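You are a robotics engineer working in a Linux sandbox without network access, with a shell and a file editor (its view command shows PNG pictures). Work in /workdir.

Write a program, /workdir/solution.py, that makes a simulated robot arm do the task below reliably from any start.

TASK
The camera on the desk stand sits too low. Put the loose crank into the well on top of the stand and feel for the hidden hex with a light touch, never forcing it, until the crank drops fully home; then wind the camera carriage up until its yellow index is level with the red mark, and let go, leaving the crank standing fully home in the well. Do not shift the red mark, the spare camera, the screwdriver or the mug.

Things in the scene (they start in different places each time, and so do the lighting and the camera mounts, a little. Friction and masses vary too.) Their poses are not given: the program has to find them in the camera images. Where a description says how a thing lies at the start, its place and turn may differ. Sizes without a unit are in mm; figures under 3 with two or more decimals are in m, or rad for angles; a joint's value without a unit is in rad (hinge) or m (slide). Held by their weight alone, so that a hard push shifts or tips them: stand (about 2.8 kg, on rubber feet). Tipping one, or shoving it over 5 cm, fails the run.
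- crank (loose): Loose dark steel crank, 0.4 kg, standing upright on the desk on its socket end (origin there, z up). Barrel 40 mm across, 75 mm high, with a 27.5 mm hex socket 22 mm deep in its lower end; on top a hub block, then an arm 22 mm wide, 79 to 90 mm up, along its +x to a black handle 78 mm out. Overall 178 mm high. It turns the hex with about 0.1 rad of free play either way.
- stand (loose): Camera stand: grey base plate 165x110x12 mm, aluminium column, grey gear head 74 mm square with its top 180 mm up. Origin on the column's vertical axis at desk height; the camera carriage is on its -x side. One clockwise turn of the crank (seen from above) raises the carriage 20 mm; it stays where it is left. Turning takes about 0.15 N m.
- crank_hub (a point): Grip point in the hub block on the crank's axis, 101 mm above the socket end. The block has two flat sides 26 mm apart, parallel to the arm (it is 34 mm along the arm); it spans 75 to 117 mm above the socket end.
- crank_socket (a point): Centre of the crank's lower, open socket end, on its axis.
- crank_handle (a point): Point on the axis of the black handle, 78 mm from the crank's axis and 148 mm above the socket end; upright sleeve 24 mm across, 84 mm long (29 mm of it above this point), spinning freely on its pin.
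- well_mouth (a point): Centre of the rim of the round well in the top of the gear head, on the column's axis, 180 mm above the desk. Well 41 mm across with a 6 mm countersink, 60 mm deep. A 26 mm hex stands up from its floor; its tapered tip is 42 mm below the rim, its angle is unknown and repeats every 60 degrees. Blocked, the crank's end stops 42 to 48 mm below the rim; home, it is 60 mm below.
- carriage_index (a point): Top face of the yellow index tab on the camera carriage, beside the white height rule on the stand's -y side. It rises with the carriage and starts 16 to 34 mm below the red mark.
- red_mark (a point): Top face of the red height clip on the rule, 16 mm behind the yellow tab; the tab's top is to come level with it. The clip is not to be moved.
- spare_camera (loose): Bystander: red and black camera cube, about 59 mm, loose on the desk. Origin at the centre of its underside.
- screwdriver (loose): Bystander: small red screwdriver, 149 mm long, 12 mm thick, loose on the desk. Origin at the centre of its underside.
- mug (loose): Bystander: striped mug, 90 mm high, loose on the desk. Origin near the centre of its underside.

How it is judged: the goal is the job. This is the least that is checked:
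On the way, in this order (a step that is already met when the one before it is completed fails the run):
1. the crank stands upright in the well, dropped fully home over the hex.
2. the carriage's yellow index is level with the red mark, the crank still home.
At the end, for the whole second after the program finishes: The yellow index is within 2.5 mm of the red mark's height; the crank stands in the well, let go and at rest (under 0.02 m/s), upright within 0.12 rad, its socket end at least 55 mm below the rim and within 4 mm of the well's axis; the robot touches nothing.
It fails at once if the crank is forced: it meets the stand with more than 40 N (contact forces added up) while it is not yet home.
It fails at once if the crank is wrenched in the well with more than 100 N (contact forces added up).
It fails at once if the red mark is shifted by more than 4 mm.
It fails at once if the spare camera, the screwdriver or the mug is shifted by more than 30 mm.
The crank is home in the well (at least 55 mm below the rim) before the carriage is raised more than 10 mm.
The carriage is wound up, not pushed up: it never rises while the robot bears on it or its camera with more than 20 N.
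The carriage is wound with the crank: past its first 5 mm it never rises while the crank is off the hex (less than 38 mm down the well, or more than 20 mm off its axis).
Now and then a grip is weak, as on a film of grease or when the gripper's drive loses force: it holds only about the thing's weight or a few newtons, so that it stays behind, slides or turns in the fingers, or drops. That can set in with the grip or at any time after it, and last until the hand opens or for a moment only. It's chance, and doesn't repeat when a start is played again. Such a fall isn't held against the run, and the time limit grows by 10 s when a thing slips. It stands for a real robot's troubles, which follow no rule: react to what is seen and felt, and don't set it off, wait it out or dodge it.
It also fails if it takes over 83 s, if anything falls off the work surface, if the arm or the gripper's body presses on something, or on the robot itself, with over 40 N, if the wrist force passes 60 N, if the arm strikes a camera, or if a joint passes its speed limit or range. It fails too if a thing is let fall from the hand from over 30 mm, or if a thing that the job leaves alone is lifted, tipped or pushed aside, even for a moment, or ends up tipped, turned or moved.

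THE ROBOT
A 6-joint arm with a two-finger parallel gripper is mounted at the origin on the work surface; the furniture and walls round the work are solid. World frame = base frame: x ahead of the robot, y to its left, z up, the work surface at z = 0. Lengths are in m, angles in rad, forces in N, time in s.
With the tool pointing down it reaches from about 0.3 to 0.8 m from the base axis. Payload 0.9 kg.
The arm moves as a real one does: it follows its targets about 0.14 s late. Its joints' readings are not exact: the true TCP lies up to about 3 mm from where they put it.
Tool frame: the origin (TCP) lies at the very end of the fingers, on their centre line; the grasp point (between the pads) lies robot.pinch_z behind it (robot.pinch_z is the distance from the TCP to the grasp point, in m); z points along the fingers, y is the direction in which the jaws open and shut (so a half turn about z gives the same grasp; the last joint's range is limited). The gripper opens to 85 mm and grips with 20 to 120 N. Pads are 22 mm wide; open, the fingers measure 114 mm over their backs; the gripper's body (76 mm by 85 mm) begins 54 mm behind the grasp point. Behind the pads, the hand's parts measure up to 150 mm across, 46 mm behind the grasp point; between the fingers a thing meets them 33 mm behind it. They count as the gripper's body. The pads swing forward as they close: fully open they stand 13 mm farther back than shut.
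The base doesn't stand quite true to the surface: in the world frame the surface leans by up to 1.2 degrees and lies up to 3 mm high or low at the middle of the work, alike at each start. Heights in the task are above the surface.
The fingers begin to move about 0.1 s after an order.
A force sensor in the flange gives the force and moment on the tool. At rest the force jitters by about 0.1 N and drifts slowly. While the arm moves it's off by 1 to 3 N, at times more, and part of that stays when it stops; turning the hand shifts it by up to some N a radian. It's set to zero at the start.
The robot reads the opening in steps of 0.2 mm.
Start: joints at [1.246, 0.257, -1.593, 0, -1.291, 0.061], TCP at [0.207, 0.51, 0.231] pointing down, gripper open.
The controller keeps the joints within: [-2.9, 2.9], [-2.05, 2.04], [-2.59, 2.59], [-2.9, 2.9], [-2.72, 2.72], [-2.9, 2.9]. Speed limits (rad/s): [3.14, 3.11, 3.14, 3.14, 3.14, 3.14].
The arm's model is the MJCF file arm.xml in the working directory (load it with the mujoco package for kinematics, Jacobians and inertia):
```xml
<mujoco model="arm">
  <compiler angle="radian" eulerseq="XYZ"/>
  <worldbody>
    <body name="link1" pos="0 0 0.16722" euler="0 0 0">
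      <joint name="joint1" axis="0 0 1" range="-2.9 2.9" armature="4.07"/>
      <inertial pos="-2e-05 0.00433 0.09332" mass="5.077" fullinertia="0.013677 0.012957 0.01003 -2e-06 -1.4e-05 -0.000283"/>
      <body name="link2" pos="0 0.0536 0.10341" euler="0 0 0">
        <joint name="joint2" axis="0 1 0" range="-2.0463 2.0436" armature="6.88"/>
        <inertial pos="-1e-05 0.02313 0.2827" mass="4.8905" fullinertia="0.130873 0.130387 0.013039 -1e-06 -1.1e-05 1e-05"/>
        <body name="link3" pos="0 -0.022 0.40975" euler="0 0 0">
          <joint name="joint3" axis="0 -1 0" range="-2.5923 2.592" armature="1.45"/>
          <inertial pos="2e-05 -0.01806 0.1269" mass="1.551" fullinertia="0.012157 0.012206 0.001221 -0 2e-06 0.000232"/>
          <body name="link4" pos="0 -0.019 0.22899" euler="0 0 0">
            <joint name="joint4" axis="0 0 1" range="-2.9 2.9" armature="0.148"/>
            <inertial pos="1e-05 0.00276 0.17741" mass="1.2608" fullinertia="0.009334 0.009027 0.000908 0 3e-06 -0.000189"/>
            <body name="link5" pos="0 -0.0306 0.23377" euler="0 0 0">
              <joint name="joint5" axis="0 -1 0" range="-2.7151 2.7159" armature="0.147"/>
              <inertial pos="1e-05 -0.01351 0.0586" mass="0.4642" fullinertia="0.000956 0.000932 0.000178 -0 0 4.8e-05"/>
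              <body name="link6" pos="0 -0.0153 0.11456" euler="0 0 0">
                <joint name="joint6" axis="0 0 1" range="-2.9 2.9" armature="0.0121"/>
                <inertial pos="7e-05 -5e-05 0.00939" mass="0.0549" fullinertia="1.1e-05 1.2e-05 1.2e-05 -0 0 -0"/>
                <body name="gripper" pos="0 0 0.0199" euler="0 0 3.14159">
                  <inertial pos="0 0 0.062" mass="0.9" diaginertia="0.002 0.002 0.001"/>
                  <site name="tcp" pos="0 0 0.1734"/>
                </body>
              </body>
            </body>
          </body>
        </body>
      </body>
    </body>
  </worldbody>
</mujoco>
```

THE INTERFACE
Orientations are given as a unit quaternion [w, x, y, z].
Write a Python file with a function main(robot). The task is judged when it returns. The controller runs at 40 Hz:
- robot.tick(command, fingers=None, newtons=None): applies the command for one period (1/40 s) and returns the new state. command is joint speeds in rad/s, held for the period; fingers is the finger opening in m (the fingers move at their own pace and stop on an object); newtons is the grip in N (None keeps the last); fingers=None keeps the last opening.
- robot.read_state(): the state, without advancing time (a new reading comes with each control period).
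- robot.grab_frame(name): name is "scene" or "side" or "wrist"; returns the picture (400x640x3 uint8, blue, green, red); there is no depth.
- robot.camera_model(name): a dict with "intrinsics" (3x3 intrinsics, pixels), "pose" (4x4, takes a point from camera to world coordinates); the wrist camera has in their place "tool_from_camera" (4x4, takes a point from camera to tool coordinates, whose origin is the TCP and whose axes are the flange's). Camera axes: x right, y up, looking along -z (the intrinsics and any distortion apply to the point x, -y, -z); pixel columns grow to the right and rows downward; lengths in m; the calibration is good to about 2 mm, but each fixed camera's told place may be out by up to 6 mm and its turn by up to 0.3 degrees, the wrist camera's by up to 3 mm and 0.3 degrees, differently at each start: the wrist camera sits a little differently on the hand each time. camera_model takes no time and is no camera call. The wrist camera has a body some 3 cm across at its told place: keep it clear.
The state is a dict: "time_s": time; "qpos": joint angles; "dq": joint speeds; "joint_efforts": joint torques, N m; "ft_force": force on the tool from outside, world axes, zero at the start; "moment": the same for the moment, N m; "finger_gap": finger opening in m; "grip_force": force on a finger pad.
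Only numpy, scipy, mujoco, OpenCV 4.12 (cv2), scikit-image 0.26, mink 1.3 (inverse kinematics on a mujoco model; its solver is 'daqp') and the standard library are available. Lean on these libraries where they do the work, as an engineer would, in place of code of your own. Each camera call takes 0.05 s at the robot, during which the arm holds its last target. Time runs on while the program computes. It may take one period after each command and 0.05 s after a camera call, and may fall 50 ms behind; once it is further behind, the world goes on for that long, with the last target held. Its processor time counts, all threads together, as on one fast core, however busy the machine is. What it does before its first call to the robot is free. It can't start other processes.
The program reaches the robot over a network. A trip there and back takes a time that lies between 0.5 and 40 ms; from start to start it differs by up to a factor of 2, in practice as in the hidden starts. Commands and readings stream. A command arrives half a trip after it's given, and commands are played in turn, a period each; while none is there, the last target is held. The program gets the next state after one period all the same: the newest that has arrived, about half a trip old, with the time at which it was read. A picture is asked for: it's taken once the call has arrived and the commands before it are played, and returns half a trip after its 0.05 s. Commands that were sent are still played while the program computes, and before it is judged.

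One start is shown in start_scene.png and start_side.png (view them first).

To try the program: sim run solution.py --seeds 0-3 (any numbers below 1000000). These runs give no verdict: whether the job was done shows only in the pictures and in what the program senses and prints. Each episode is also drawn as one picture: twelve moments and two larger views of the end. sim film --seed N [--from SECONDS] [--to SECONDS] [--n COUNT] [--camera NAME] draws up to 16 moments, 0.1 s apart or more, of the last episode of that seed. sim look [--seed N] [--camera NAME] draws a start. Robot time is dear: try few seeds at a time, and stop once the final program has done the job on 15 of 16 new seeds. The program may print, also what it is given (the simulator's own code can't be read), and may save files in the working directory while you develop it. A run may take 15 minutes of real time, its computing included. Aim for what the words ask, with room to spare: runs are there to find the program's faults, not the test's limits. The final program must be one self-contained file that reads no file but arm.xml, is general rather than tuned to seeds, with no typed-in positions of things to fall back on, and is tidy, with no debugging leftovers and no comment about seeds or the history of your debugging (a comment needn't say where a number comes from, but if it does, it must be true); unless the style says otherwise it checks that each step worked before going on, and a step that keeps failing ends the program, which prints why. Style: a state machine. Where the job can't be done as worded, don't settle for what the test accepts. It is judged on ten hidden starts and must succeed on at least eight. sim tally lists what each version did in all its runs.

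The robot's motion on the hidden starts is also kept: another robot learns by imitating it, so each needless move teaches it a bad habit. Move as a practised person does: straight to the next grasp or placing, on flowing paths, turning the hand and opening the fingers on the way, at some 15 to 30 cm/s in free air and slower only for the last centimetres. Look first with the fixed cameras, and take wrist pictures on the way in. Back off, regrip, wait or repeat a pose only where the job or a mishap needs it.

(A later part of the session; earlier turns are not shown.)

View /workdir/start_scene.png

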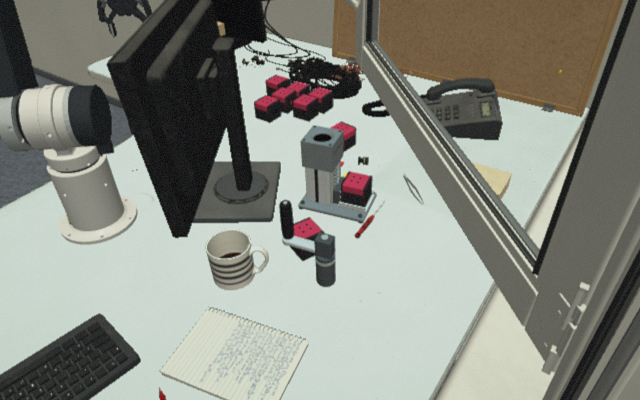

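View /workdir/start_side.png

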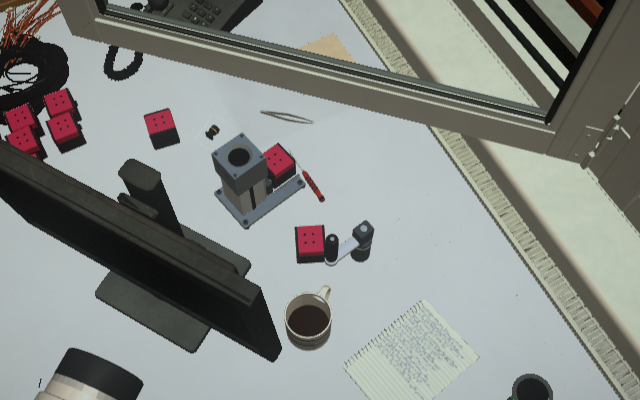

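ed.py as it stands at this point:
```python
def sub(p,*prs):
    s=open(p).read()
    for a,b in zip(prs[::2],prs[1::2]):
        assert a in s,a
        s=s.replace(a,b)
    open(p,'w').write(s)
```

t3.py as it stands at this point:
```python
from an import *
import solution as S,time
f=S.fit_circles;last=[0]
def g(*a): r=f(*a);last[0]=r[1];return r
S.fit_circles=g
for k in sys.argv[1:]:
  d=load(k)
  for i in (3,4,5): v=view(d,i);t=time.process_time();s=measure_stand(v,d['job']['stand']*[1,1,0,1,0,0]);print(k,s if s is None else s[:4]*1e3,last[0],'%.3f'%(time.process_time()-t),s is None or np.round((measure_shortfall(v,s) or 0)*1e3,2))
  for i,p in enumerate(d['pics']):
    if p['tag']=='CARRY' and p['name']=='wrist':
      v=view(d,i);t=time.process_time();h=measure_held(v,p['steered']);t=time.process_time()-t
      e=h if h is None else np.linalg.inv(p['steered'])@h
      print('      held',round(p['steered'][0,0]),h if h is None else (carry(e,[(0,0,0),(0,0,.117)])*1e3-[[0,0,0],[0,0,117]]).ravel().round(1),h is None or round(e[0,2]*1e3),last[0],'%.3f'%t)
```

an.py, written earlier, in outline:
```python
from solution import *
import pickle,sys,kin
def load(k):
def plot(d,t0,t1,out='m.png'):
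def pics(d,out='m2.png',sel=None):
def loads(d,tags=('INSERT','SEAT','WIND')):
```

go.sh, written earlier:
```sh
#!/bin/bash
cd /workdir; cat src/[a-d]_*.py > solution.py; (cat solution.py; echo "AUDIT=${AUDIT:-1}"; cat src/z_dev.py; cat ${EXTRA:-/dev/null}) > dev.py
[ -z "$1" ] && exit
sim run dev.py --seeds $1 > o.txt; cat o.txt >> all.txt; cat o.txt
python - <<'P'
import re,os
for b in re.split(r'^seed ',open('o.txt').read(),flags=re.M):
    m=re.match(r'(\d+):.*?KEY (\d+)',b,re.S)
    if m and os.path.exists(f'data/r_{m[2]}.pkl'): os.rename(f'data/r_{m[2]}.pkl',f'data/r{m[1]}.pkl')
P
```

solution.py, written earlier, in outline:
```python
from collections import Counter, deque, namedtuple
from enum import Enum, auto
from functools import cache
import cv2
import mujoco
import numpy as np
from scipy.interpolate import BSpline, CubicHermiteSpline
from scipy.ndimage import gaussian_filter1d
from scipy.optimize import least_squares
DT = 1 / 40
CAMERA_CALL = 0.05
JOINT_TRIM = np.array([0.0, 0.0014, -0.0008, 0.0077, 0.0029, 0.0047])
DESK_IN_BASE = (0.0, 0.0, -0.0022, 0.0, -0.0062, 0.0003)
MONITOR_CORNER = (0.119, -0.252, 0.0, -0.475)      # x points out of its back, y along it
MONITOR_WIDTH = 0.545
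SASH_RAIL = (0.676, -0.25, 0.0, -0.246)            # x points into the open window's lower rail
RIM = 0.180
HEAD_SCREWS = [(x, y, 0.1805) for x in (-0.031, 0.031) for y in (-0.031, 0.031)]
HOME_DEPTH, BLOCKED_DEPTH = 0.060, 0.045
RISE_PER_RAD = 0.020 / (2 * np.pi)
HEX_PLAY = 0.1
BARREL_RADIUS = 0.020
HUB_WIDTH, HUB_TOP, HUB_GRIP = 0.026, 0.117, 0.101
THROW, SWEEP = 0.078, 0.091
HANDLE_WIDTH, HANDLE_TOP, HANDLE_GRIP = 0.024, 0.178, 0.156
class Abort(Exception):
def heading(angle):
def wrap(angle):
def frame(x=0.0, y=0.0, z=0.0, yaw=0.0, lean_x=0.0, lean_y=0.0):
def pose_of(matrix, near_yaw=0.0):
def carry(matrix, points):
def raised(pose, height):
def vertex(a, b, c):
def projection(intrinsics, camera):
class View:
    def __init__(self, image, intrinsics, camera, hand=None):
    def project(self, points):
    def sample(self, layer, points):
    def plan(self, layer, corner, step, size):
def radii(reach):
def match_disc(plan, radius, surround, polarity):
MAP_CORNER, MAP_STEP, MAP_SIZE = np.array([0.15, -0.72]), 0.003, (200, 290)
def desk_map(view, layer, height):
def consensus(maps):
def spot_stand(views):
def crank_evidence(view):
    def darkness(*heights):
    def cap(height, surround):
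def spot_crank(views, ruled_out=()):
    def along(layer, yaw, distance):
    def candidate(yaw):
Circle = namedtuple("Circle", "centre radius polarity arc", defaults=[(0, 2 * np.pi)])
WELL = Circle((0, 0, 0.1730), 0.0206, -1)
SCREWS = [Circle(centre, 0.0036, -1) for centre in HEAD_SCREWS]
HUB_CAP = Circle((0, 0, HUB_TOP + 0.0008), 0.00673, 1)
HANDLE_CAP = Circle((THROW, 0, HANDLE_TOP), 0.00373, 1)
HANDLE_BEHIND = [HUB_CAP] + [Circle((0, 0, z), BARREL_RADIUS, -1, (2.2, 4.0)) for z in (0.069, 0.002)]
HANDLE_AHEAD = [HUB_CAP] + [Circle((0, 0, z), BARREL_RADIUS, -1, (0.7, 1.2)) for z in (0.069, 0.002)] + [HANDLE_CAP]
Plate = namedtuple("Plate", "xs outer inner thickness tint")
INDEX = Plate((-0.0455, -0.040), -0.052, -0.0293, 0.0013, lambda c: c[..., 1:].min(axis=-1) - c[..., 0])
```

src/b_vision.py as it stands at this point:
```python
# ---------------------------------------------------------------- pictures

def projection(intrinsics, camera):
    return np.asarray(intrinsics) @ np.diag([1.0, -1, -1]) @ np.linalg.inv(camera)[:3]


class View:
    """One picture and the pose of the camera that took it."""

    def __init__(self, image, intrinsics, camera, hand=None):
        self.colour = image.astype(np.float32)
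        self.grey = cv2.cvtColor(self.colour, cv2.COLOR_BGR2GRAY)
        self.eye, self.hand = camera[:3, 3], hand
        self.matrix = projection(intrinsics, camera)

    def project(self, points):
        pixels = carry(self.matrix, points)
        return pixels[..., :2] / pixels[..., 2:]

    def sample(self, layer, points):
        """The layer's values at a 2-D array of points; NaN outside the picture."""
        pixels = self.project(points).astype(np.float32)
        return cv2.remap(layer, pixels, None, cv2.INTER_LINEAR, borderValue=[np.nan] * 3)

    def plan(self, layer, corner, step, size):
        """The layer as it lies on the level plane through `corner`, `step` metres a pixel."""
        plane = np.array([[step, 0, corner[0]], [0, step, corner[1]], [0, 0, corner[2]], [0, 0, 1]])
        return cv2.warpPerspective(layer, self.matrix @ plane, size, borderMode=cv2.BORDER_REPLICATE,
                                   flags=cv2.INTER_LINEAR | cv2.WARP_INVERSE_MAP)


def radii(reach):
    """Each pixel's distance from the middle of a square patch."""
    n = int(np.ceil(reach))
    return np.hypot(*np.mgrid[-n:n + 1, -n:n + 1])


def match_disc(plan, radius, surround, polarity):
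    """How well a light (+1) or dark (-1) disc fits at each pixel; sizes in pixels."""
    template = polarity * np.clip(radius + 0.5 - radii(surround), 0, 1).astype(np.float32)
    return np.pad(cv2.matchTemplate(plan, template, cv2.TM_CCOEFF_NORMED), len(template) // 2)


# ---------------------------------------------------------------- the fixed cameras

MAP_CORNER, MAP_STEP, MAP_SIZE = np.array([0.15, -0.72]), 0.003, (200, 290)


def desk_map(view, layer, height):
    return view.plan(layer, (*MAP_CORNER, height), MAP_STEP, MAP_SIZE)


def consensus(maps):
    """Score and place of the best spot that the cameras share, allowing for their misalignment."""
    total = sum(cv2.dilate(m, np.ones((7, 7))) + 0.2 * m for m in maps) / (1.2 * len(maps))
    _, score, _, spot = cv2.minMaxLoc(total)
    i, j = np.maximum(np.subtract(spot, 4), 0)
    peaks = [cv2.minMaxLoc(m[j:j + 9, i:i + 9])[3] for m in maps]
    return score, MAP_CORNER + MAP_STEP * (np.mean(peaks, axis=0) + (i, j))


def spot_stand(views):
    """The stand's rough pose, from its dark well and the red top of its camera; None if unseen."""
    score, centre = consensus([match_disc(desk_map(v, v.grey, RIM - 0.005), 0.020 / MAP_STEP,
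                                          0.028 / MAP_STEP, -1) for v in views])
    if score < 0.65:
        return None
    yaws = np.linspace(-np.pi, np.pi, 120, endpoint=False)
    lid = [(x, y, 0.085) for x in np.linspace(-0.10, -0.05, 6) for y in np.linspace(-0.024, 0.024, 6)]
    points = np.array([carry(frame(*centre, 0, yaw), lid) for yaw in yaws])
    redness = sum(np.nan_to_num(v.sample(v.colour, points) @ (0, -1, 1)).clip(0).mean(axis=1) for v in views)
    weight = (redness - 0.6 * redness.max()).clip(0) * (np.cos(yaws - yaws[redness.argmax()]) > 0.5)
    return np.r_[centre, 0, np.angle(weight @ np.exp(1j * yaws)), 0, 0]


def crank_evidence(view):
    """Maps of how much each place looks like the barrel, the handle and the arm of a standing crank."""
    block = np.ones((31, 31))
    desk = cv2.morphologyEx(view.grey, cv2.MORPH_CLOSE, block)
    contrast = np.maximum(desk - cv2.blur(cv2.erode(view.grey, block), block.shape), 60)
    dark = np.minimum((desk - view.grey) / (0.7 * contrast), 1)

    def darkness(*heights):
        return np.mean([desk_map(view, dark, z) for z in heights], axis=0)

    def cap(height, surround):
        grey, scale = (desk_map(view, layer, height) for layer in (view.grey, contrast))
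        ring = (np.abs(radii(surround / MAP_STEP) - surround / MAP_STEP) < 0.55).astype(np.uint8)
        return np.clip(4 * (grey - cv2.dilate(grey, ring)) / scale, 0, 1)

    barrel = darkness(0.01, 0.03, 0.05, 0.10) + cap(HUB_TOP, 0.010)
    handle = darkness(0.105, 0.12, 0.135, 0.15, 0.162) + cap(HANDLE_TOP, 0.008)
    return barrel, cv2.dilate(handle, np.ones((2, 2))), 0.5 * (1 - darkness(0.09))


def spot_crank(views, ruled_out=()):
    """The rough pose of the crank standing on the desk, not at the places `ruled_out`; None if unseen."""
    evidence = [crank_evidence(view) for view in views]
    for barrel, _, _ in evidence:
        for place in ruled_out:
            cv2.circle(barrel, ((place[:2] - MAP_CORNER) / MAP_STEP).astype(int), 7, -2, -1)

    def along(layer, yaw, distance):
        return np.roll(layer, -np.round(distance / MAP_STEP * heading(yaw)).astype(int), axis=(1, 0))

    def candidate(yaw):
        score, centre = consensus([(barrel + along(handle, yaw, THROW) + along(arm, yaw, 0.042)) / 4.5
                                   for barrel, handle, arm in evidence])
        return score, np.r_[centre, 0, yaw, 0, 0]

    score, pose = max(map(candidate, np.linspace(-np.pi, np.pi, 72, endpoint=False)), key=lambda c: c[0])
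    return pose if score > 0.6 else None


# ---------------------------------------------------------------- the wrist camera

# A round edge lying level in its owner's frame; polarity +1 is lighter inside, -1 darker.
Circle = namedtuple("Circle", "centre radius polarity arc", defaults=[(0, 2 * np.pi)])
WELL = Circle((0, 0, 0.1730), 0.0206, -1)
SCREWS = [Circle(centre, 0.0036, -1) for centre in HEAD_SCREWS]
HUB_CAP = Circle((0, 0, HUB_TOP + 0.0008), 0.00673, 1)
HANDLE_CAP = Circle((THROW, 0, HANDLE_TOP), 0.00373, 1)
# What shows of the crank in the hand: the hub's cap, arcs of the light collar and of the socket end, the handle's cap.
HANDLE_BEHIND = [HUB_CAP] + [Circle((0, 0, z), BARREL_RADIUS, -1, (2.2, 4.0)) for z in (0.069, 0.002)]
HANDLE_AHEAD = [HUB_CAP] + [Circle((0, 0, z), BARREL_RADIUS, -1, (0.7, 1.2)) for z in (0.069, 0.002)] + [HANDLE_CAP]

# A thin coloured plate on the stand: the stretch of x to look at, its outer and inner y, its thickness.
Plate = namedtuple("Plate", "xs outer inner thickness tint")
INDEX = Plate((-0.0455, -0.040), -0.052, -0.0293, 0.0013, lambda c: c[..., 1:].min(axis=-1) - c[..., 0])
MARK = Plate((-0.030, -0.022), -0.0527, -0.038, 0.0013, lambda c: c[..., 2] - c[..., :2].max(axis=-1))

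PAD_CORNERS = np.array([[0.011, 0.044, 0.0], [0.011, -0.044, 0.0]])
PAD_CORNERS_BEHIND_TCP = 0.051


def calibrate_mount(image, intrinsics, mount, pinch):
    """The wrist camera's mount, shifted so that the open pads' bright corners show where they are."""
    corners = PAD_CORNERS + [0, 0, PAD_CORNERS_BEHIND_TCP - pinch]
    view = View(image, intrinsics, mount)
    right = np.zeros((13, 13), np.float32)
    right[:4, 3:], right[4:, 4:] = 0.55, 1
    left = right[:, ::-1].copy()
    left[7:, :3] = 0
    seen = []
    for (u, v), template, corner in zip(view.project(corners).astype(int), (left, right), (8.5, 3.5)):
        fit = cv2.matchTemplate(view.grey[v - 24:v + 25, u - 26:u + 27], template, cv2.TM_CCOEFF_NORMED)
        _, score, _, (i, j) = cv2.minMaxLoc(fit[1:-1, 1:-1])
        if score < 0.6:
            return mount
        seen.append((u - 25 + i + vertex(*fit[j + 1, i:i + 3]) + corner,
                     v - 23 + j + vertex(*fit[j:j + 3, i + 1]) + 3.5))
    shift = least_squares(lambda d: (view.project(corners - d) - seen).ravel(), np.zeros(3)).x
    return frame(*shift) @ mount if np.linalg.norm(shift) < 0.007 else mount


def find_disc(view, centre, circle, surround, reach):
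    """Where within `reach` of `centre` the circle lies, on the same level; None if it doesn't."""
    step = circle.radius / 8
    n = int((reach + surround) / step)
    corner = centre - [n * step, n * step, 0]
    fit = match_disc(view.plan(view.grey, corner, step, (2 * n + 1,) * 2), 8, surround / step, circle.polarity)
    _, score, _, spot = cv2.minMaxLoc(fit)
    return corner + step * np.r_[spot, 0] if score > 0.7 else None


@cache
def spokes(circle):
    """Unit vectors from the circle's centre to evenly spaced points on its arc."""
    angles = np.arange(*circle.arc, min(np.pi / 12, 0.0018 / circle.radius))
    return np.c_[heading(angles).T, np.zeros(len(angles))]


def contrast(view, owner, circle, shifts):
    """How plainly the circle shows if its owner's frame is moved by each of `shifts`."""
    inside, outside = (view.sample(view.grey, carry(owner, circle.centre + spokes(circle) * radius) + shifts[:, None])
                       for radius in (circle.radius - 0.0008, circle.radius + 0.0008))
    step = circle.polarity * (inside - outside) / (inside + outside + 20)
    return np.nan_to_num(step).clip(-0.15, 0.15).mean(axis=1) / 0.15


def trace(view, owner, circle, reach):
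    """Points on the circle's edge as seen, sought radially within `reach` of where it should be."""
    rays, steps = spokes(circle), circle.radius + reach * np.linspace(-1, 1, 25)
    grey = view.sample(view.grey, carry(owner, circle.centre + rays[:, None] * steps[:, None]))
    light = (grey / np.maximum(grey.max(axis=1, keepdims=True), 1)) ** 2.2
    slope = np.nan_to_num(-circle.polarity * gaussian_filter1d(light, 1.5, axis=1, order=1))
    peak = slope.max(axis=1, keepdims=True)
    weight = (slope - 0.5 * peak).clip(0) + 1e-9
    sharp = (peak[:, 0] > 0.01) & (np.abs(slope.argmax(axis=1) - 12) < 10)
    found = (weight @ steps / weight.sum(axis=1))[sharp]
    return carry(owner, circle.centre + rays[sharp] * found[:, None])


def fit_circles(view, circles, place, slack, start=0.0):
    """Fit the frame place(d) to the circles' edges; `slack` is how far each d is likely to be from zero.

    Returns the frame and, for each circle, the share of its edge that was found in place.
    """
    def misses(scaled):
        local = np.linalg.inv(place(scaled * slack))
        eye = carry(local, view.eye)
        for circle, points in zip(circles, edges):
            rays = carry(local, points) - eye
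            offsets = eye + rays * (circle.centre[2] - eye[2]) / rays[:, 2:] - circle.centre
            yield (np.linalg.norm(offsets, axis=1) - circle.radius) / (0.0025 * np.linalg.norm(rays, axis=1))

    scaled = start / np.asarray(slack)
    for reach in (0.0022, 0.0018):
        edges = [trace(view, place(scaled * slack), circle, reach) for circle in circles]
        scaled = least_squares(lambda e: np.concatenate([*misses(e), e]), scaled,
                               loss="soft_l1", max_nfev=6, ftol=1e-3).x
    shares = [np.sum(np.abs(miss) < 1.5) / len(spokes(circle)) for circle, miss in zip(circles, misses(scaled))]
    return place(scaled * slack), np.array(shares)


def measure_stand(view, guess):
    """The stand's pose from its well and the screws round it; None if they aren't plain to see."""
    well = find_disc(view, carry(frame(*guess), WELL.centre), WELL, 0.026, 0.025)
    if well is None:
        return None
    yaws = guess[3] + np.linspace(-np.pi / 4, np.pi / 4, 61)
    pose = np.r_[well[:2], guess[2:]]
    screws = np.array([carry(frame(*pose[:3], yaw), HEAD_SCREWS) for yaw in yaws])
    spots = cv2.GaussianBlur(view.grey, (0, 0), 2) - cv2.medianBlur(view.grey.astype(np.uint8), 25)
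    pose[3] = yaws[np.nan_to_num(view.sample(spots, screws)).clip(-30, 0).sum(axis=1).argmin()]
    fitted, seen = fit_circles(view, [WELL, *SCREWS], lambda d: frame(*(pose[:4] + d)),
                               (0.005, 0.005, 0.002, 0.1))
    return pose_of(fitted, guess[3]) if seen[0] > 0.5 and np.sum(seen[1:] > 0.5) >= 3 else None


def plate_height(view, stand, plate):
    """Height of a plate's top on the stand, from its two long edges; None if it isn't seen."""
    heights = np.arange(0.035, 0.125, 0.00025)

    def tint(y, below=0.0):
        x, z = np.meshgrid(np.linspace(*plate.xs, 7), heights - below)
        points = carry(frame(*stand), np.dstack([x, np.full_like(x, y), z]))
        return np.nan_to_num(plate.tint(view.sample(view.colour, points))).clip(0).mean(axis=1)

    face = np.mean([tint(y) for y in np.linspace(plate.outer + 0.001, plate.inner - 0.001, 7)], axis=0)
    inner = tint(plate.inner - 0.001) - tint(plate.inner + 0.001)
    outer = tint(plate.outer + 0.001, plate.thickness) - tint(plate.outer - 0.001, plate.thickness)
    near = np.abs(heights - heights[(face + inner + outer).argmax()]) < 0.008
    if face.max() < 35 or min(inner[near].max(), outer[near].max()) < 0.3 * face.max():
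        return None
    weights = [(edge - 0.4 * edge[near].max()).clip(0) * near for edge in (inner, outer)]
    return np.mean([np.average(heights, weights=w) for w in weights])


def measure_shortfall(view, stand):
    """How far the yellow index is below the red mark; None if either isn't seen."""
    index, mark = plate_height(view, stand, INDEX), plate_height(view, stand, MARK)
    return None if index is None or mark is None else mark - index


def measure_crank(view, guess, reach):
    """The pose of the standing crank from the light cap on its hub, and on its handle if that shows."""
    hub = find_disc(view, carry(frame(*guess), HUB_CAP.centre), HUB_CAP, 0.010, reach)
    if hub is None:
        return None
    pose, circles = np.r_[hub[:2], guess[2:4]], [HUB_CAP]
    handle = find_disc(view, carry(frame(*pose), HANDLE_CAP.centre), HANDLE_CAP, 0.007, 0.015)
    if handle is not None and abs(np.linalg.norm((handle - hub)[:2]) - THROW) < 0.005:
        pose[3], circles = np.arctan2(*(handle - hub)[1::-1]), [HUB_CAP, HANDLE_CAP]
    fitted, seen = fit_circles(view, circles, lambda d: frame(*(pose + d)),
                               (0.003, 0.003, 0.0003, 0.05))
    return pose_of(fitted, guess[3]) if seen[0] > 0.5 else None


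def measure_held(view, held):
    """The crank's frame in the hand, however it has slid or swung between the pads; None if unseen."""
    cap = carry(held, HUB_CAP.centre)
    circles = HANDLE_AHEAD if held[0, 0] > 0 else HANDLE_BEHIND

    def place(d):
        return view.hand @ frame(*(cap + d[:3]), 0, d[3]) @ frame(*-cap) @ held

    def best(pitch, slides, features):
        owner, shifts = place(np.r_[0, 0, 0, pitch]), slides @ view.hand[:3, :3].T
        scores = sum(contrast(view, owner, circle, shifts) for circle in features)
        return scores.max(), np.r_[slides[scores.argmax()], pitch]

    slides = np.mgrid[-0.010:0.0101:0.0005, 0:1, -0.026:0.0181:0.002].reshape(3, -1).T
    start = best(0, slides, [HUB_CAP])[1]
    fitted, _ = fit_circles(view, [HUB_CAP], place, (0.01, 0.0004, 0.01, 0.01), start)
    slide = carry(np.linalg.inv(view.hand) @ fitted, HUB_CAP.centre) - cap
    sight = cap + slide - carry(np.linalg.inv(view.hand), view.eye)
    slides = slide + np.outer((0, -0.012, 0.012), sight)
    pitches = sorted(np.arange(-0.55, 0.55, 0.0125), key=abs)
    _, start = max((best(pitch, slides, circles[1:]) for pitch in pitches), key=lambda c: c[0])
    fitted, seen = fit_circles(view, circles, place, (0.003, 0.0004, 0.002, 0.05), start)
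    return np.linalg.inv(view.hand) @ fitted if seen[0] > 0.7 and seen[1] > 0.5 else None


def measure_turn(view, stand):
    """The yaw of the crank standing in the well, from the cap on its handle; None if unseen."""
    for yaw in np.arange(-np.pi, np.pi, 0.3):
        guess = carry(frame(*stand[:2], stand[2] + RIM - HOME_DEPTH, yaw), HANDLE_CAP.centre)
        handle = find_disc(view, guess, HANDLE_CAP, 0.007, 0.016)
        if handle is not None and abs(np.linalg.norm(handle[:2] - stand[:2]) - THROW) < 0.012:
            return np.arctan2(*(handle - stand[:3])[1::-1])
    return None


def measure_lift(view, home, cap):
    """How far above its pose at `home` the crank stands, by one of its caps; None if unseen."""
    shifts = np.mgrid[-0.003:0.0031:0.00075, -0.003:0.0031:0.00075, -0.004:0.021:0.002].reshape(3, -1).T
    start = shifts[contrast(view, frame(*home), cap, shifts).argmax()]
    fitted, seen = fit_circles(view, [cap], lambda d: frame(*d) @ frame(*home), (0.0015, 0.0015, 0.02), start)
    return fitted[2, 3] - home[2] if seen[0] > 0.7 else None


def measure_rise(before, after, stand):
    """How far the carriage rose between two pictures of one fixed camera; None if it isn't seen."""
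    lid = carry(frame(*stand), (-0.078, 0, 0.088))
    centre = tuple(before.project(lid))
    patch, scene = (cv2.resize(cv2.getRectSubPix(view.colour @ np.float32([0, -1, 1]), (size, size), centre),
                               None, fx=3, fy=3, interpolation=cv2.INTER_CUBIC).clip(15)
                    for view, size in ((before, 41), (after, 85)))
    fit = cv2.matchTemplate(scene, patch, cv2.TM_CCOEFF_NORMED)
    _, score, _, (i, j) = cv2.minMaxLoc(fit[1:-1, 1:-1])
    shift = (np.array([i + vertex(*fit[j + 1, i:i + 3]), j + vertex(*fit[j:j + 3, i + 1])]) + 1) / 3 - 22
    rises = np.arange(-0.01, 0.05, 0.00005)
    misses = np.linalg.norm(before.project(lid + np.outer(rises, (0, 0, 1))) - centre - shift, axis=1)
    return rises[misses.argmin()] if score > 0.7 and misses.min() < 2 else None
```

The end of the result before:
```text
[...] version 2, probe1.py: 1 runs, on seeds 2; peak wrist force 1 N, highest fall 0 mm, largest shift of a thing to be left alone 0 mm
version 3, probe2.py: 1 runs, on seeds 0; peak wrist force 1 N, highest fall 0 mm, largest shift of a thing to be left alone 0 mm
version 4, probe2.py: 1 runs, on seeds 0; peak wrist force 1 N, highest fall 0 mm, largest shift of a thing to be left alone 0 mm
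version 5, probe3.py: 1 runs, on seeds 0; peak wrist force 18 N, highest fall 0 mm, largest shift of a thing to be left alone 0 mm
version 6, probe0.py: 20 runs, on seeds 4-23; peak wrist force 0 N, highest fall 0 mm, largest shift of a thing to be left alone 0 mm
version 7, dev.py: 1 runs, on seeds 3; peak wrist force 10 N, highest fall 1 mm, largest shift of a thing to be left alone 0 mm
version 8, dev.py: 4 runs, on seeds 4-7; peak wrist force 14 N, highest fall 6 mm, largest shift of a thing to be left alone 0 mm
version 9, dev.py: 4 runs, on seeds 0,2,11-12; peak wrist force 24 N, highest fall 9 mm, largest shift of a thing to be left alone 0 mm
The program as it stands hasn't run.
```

```bash
cd /workdir && python - <<'E'
from ed import sub
sub('src/b_vision.py','''        scores = sum(contrast(view, owner, circle, shifts) for circle in features)
''','''        scores = sum(contrast(view, owner, circle, shifts) for circle in features)
        scores -= 5 * np.linalg.norm(slides, axis=1)        # of equal fits, the least slide
''')
E
./go.sh; ls data; python t3.py 0 2 3 4 5 6 7 11 12 2>&1 | grep -v "^[0-9]"
```

```text
r0.pkl
r11.pkl
r12.pkl
r2.pkl
r3.pkl
r4.pkl
r5.pkl
r6.pkl
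r7.pkl
s0.pkl
s1.pkl
s10.pkl
s11.pkl
s12.pkl
s13.pkl
s14.pkl
s15.pkl
s16.pkl
s17.pkl
s18.pkl
s19.pkl
s2.pkl
s20.pkl
s21.pkl
s22.pkl
s23.pkl
s3.pkl
s4.pkl
s5.pkl
s6.pkl
s7.pkl
s8.pkl
s9.pkl
t.pkl
x0.pkl
x2.pkl
      held -1 [ 1.  -0.3 -0.3  1.2 -0.3 -0.3] 2 [1.   0.95 0.85] 0.055
      held -1 [ 1.  -0.3 -0.2  1.1 -0.3 -0.2] 1 [1.   0.95 0.8 ] 0.051
      held 1 [ 0. -0.  0. -0. -0.  0.] 0 [1.   0.83 1.   0.29] 0.045
      held 1 [-2.9 -0.  -3.3 -0.  -0.  -3.4] 25 [1. 1. 1. 1.] 0.056
      held -1 [ 0.8 -0.1  0.8  1.  -0.1  0.8] 1 [1.   0.95 1.  ] 0.047
      held -1 [ 0.8 -0.1  0.7  1.  -0.1  0.7] 2 [1.   0.95 1.  ] 0.048
      held -1 [-3.8 -0.1 -1.5  0.7 -0.1 -1.6] 39 [1.   0.95 1.  ] 0.030
      held -1 [-4.  -0.2 -1.6  0.8 -0.2 -1.7] 41 [1.  0.9 0.7] 0.029
      held 1 [ 0.9 -0.1 -0.3  0.6 -0.1 -0.3] -3 [1.   0.83 1.   0.79] 0.058
      held 1 [ 0.8 -0.1 -0.3  0.5 -0.1 -0.3] -2 [1.   1.   1.   0.79] 0.055
      held 1 [ 0.1  0.1 -0.8  0.5  0.1 -0.8] 4 [1.   0.83 1.   0.75] 0.058
      held 1 None True [0.38 0.5  0.83 0.12] 0.055
      held -1 [-1.   0.1 -0.3 -2.1  0.1 -0.3] -9 [1.   0.95 1.  ] 0.054
      held -1 [-1.1  0.  -0.5 -2.   0.  -0.5] -8 [1.   0.95 0.6 ] 0.055
      held -1 [-1.   0.  -0.8 -1.8  0.  -0.8] -7 [1.   0.95 0.75] 0.049
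      held -1 [-1.   0.1 -0.8 -1.8  0.1 -0.8] -7 [1.   0.95 0.7 ] 0.052
      held 1 [-3.8  0.3 -1.2  0.2  0.3 -1.2] 34 [1.   1.   1.   0.46] 0.057
      held 1 [-3.8  0.3 -1.2  0.2  0.3 -1.3] 34 [0.96 1.   1.   0.46] 0.058
      held 1 [-3.8  0.3 -1.2  0.2  0.3 -1.3] 34 [1.   1.   1.   0.46] 0.057
      held 1 [-3.9 -0.2 -5.1  5.1 -0.2 -5.4] 77 [1.   1.   1.   0.38] 0.039
      held 1 [-4.  -0.2 -5.1  5.1 -0.2 -5.4] 78 [1.   1.   1.   0.38] 0.040
      held 1 [-4.  -0.2 -5.1  5.1 -0.2 -5.4] 78 [1.   1.   1.   0.38] 0.046
```

```bash
cd /workdir && cat > t4.py <<'E'
from an import *
import solution as S
d=load(6);i=9;v=view(d,i);p=d['pics'][i]
f=S.fit_circles
def g(view,circles,place,slack,start=0.):
    r=f(view,circles,place,slack,start);print('start',np.array(start)*1e3,(np.linalg.inv(v.hand)@r[0])[:3,3]*1e3,r[1]);return r
S.fit_circles=g
measure_held(v,p['steered'])
im=cv2.resize(p['im'],None,fx=3,fy=3,interpolation=cv2.INTER_CUBIC)
for c in HANDLE_AHEAD:
    for q in v.project(carry(v.hand@p['steered'],c.centre+spokes(c)*c.radius)): cv2.circle(im,tuple(((q+.5)*3).astype(int)),2,(0,0,255),-1)
cv2.imwrite('m.png',im)
E
python t4.py
```

View /workdir/m.png

```text
start [1. 0. 0. 0.] [   0.84    0.06 -105.2 ] [1.]
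start [   1.8     0.24    1.11 -462.5 ] [ 54.28   0.32 -92.25] [0.38 0.5  0.83 0.12]
```

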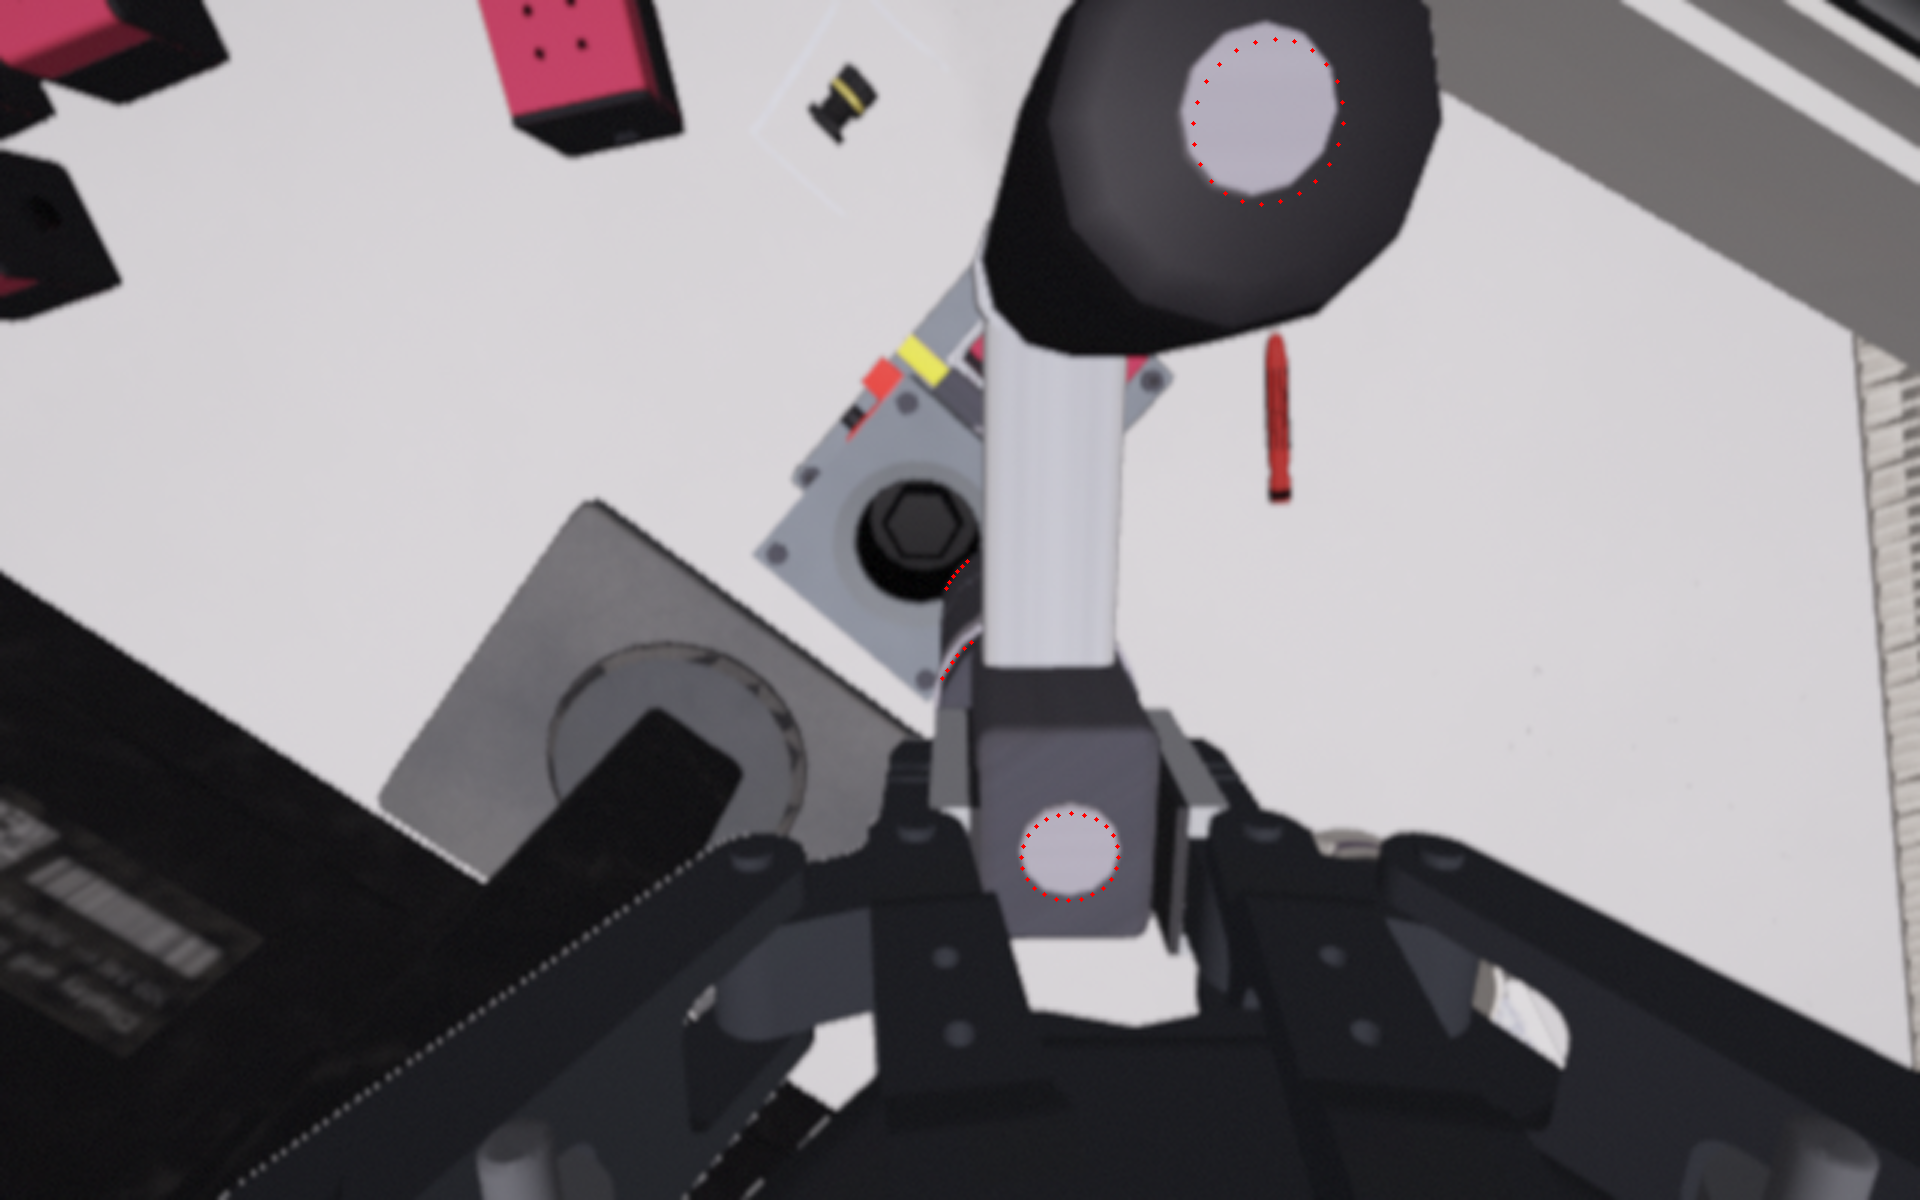

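```bash
cd /workdir && cat >> t4.py <<'E'
held=p['steered'];cap=carry(held,HUB_CAP.centre)
sl=np.array([.00084,0,-.0002]);sight=cap+sl-carry(np.linalg.inv(v.hand),v.eye)
for pitch in [-.4625,-.025,-.0125,0,.0125,.025]:
    owner=v.hand@frame(*cap,0,pitch)@frame(*-cap)@held
    print(pitch,[contrast(v,owner,c,(sl+np.outer((0,-.012,.012),sight))@v.hand[:3,:3].T) for c in HANDLE_AHEAD[1:]])
E
python t4.py
```

```text
start [1. 0. 0. 0.] [   0.84    0.06 -105.2 ] [1.]
start [   1.8     0.24    1.11 -462.5 ] [ 54.28   0.32 -92.25] [0.38 0.5  0.83 0.12]
-0.4625 [array([0.83, 0.96, 0.11], dtype=float32), array([0.57, 0.86, 0.07], dtype=float32), array([ 0.08, -0.08,  0.  ], dtype=float32)]
-0.025 [array([-0.56, -0.87,  0.72], dtype=float32), array([0.75, 0.85, 0.31], dtype=float32), array([0.57, 0.52, 0.35], dtype=float32)]
-0.0125 [array([ 0.62, -0.56,  1.  ], dtype=float32), array([-0.2 ,  0.27, -0.88], dtype=float32), array([0.98, 0.52, 0.51], dtype=float32)]
0 [array([1.  , 0.54, 1.  ], dtype=float32), array([-1.  , -0.94, -1.  ], dtype=float32), array([1.  , 0.45, 0.82], dtype=float32)]
0.0125 [array([1., 1., 1.], dtype=float32), array([-1.  , -1.  , -0.83], dtype=float32), array([0.83, 0.35, 1.  ], dtype=float32)]
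0.025 [array([1., 1., 1.], dtype=float32), array([-0.57, -0.83, -0.34], dtype=float32), array([0.51, 0.25, 1.  ], dtype=float32)]
```

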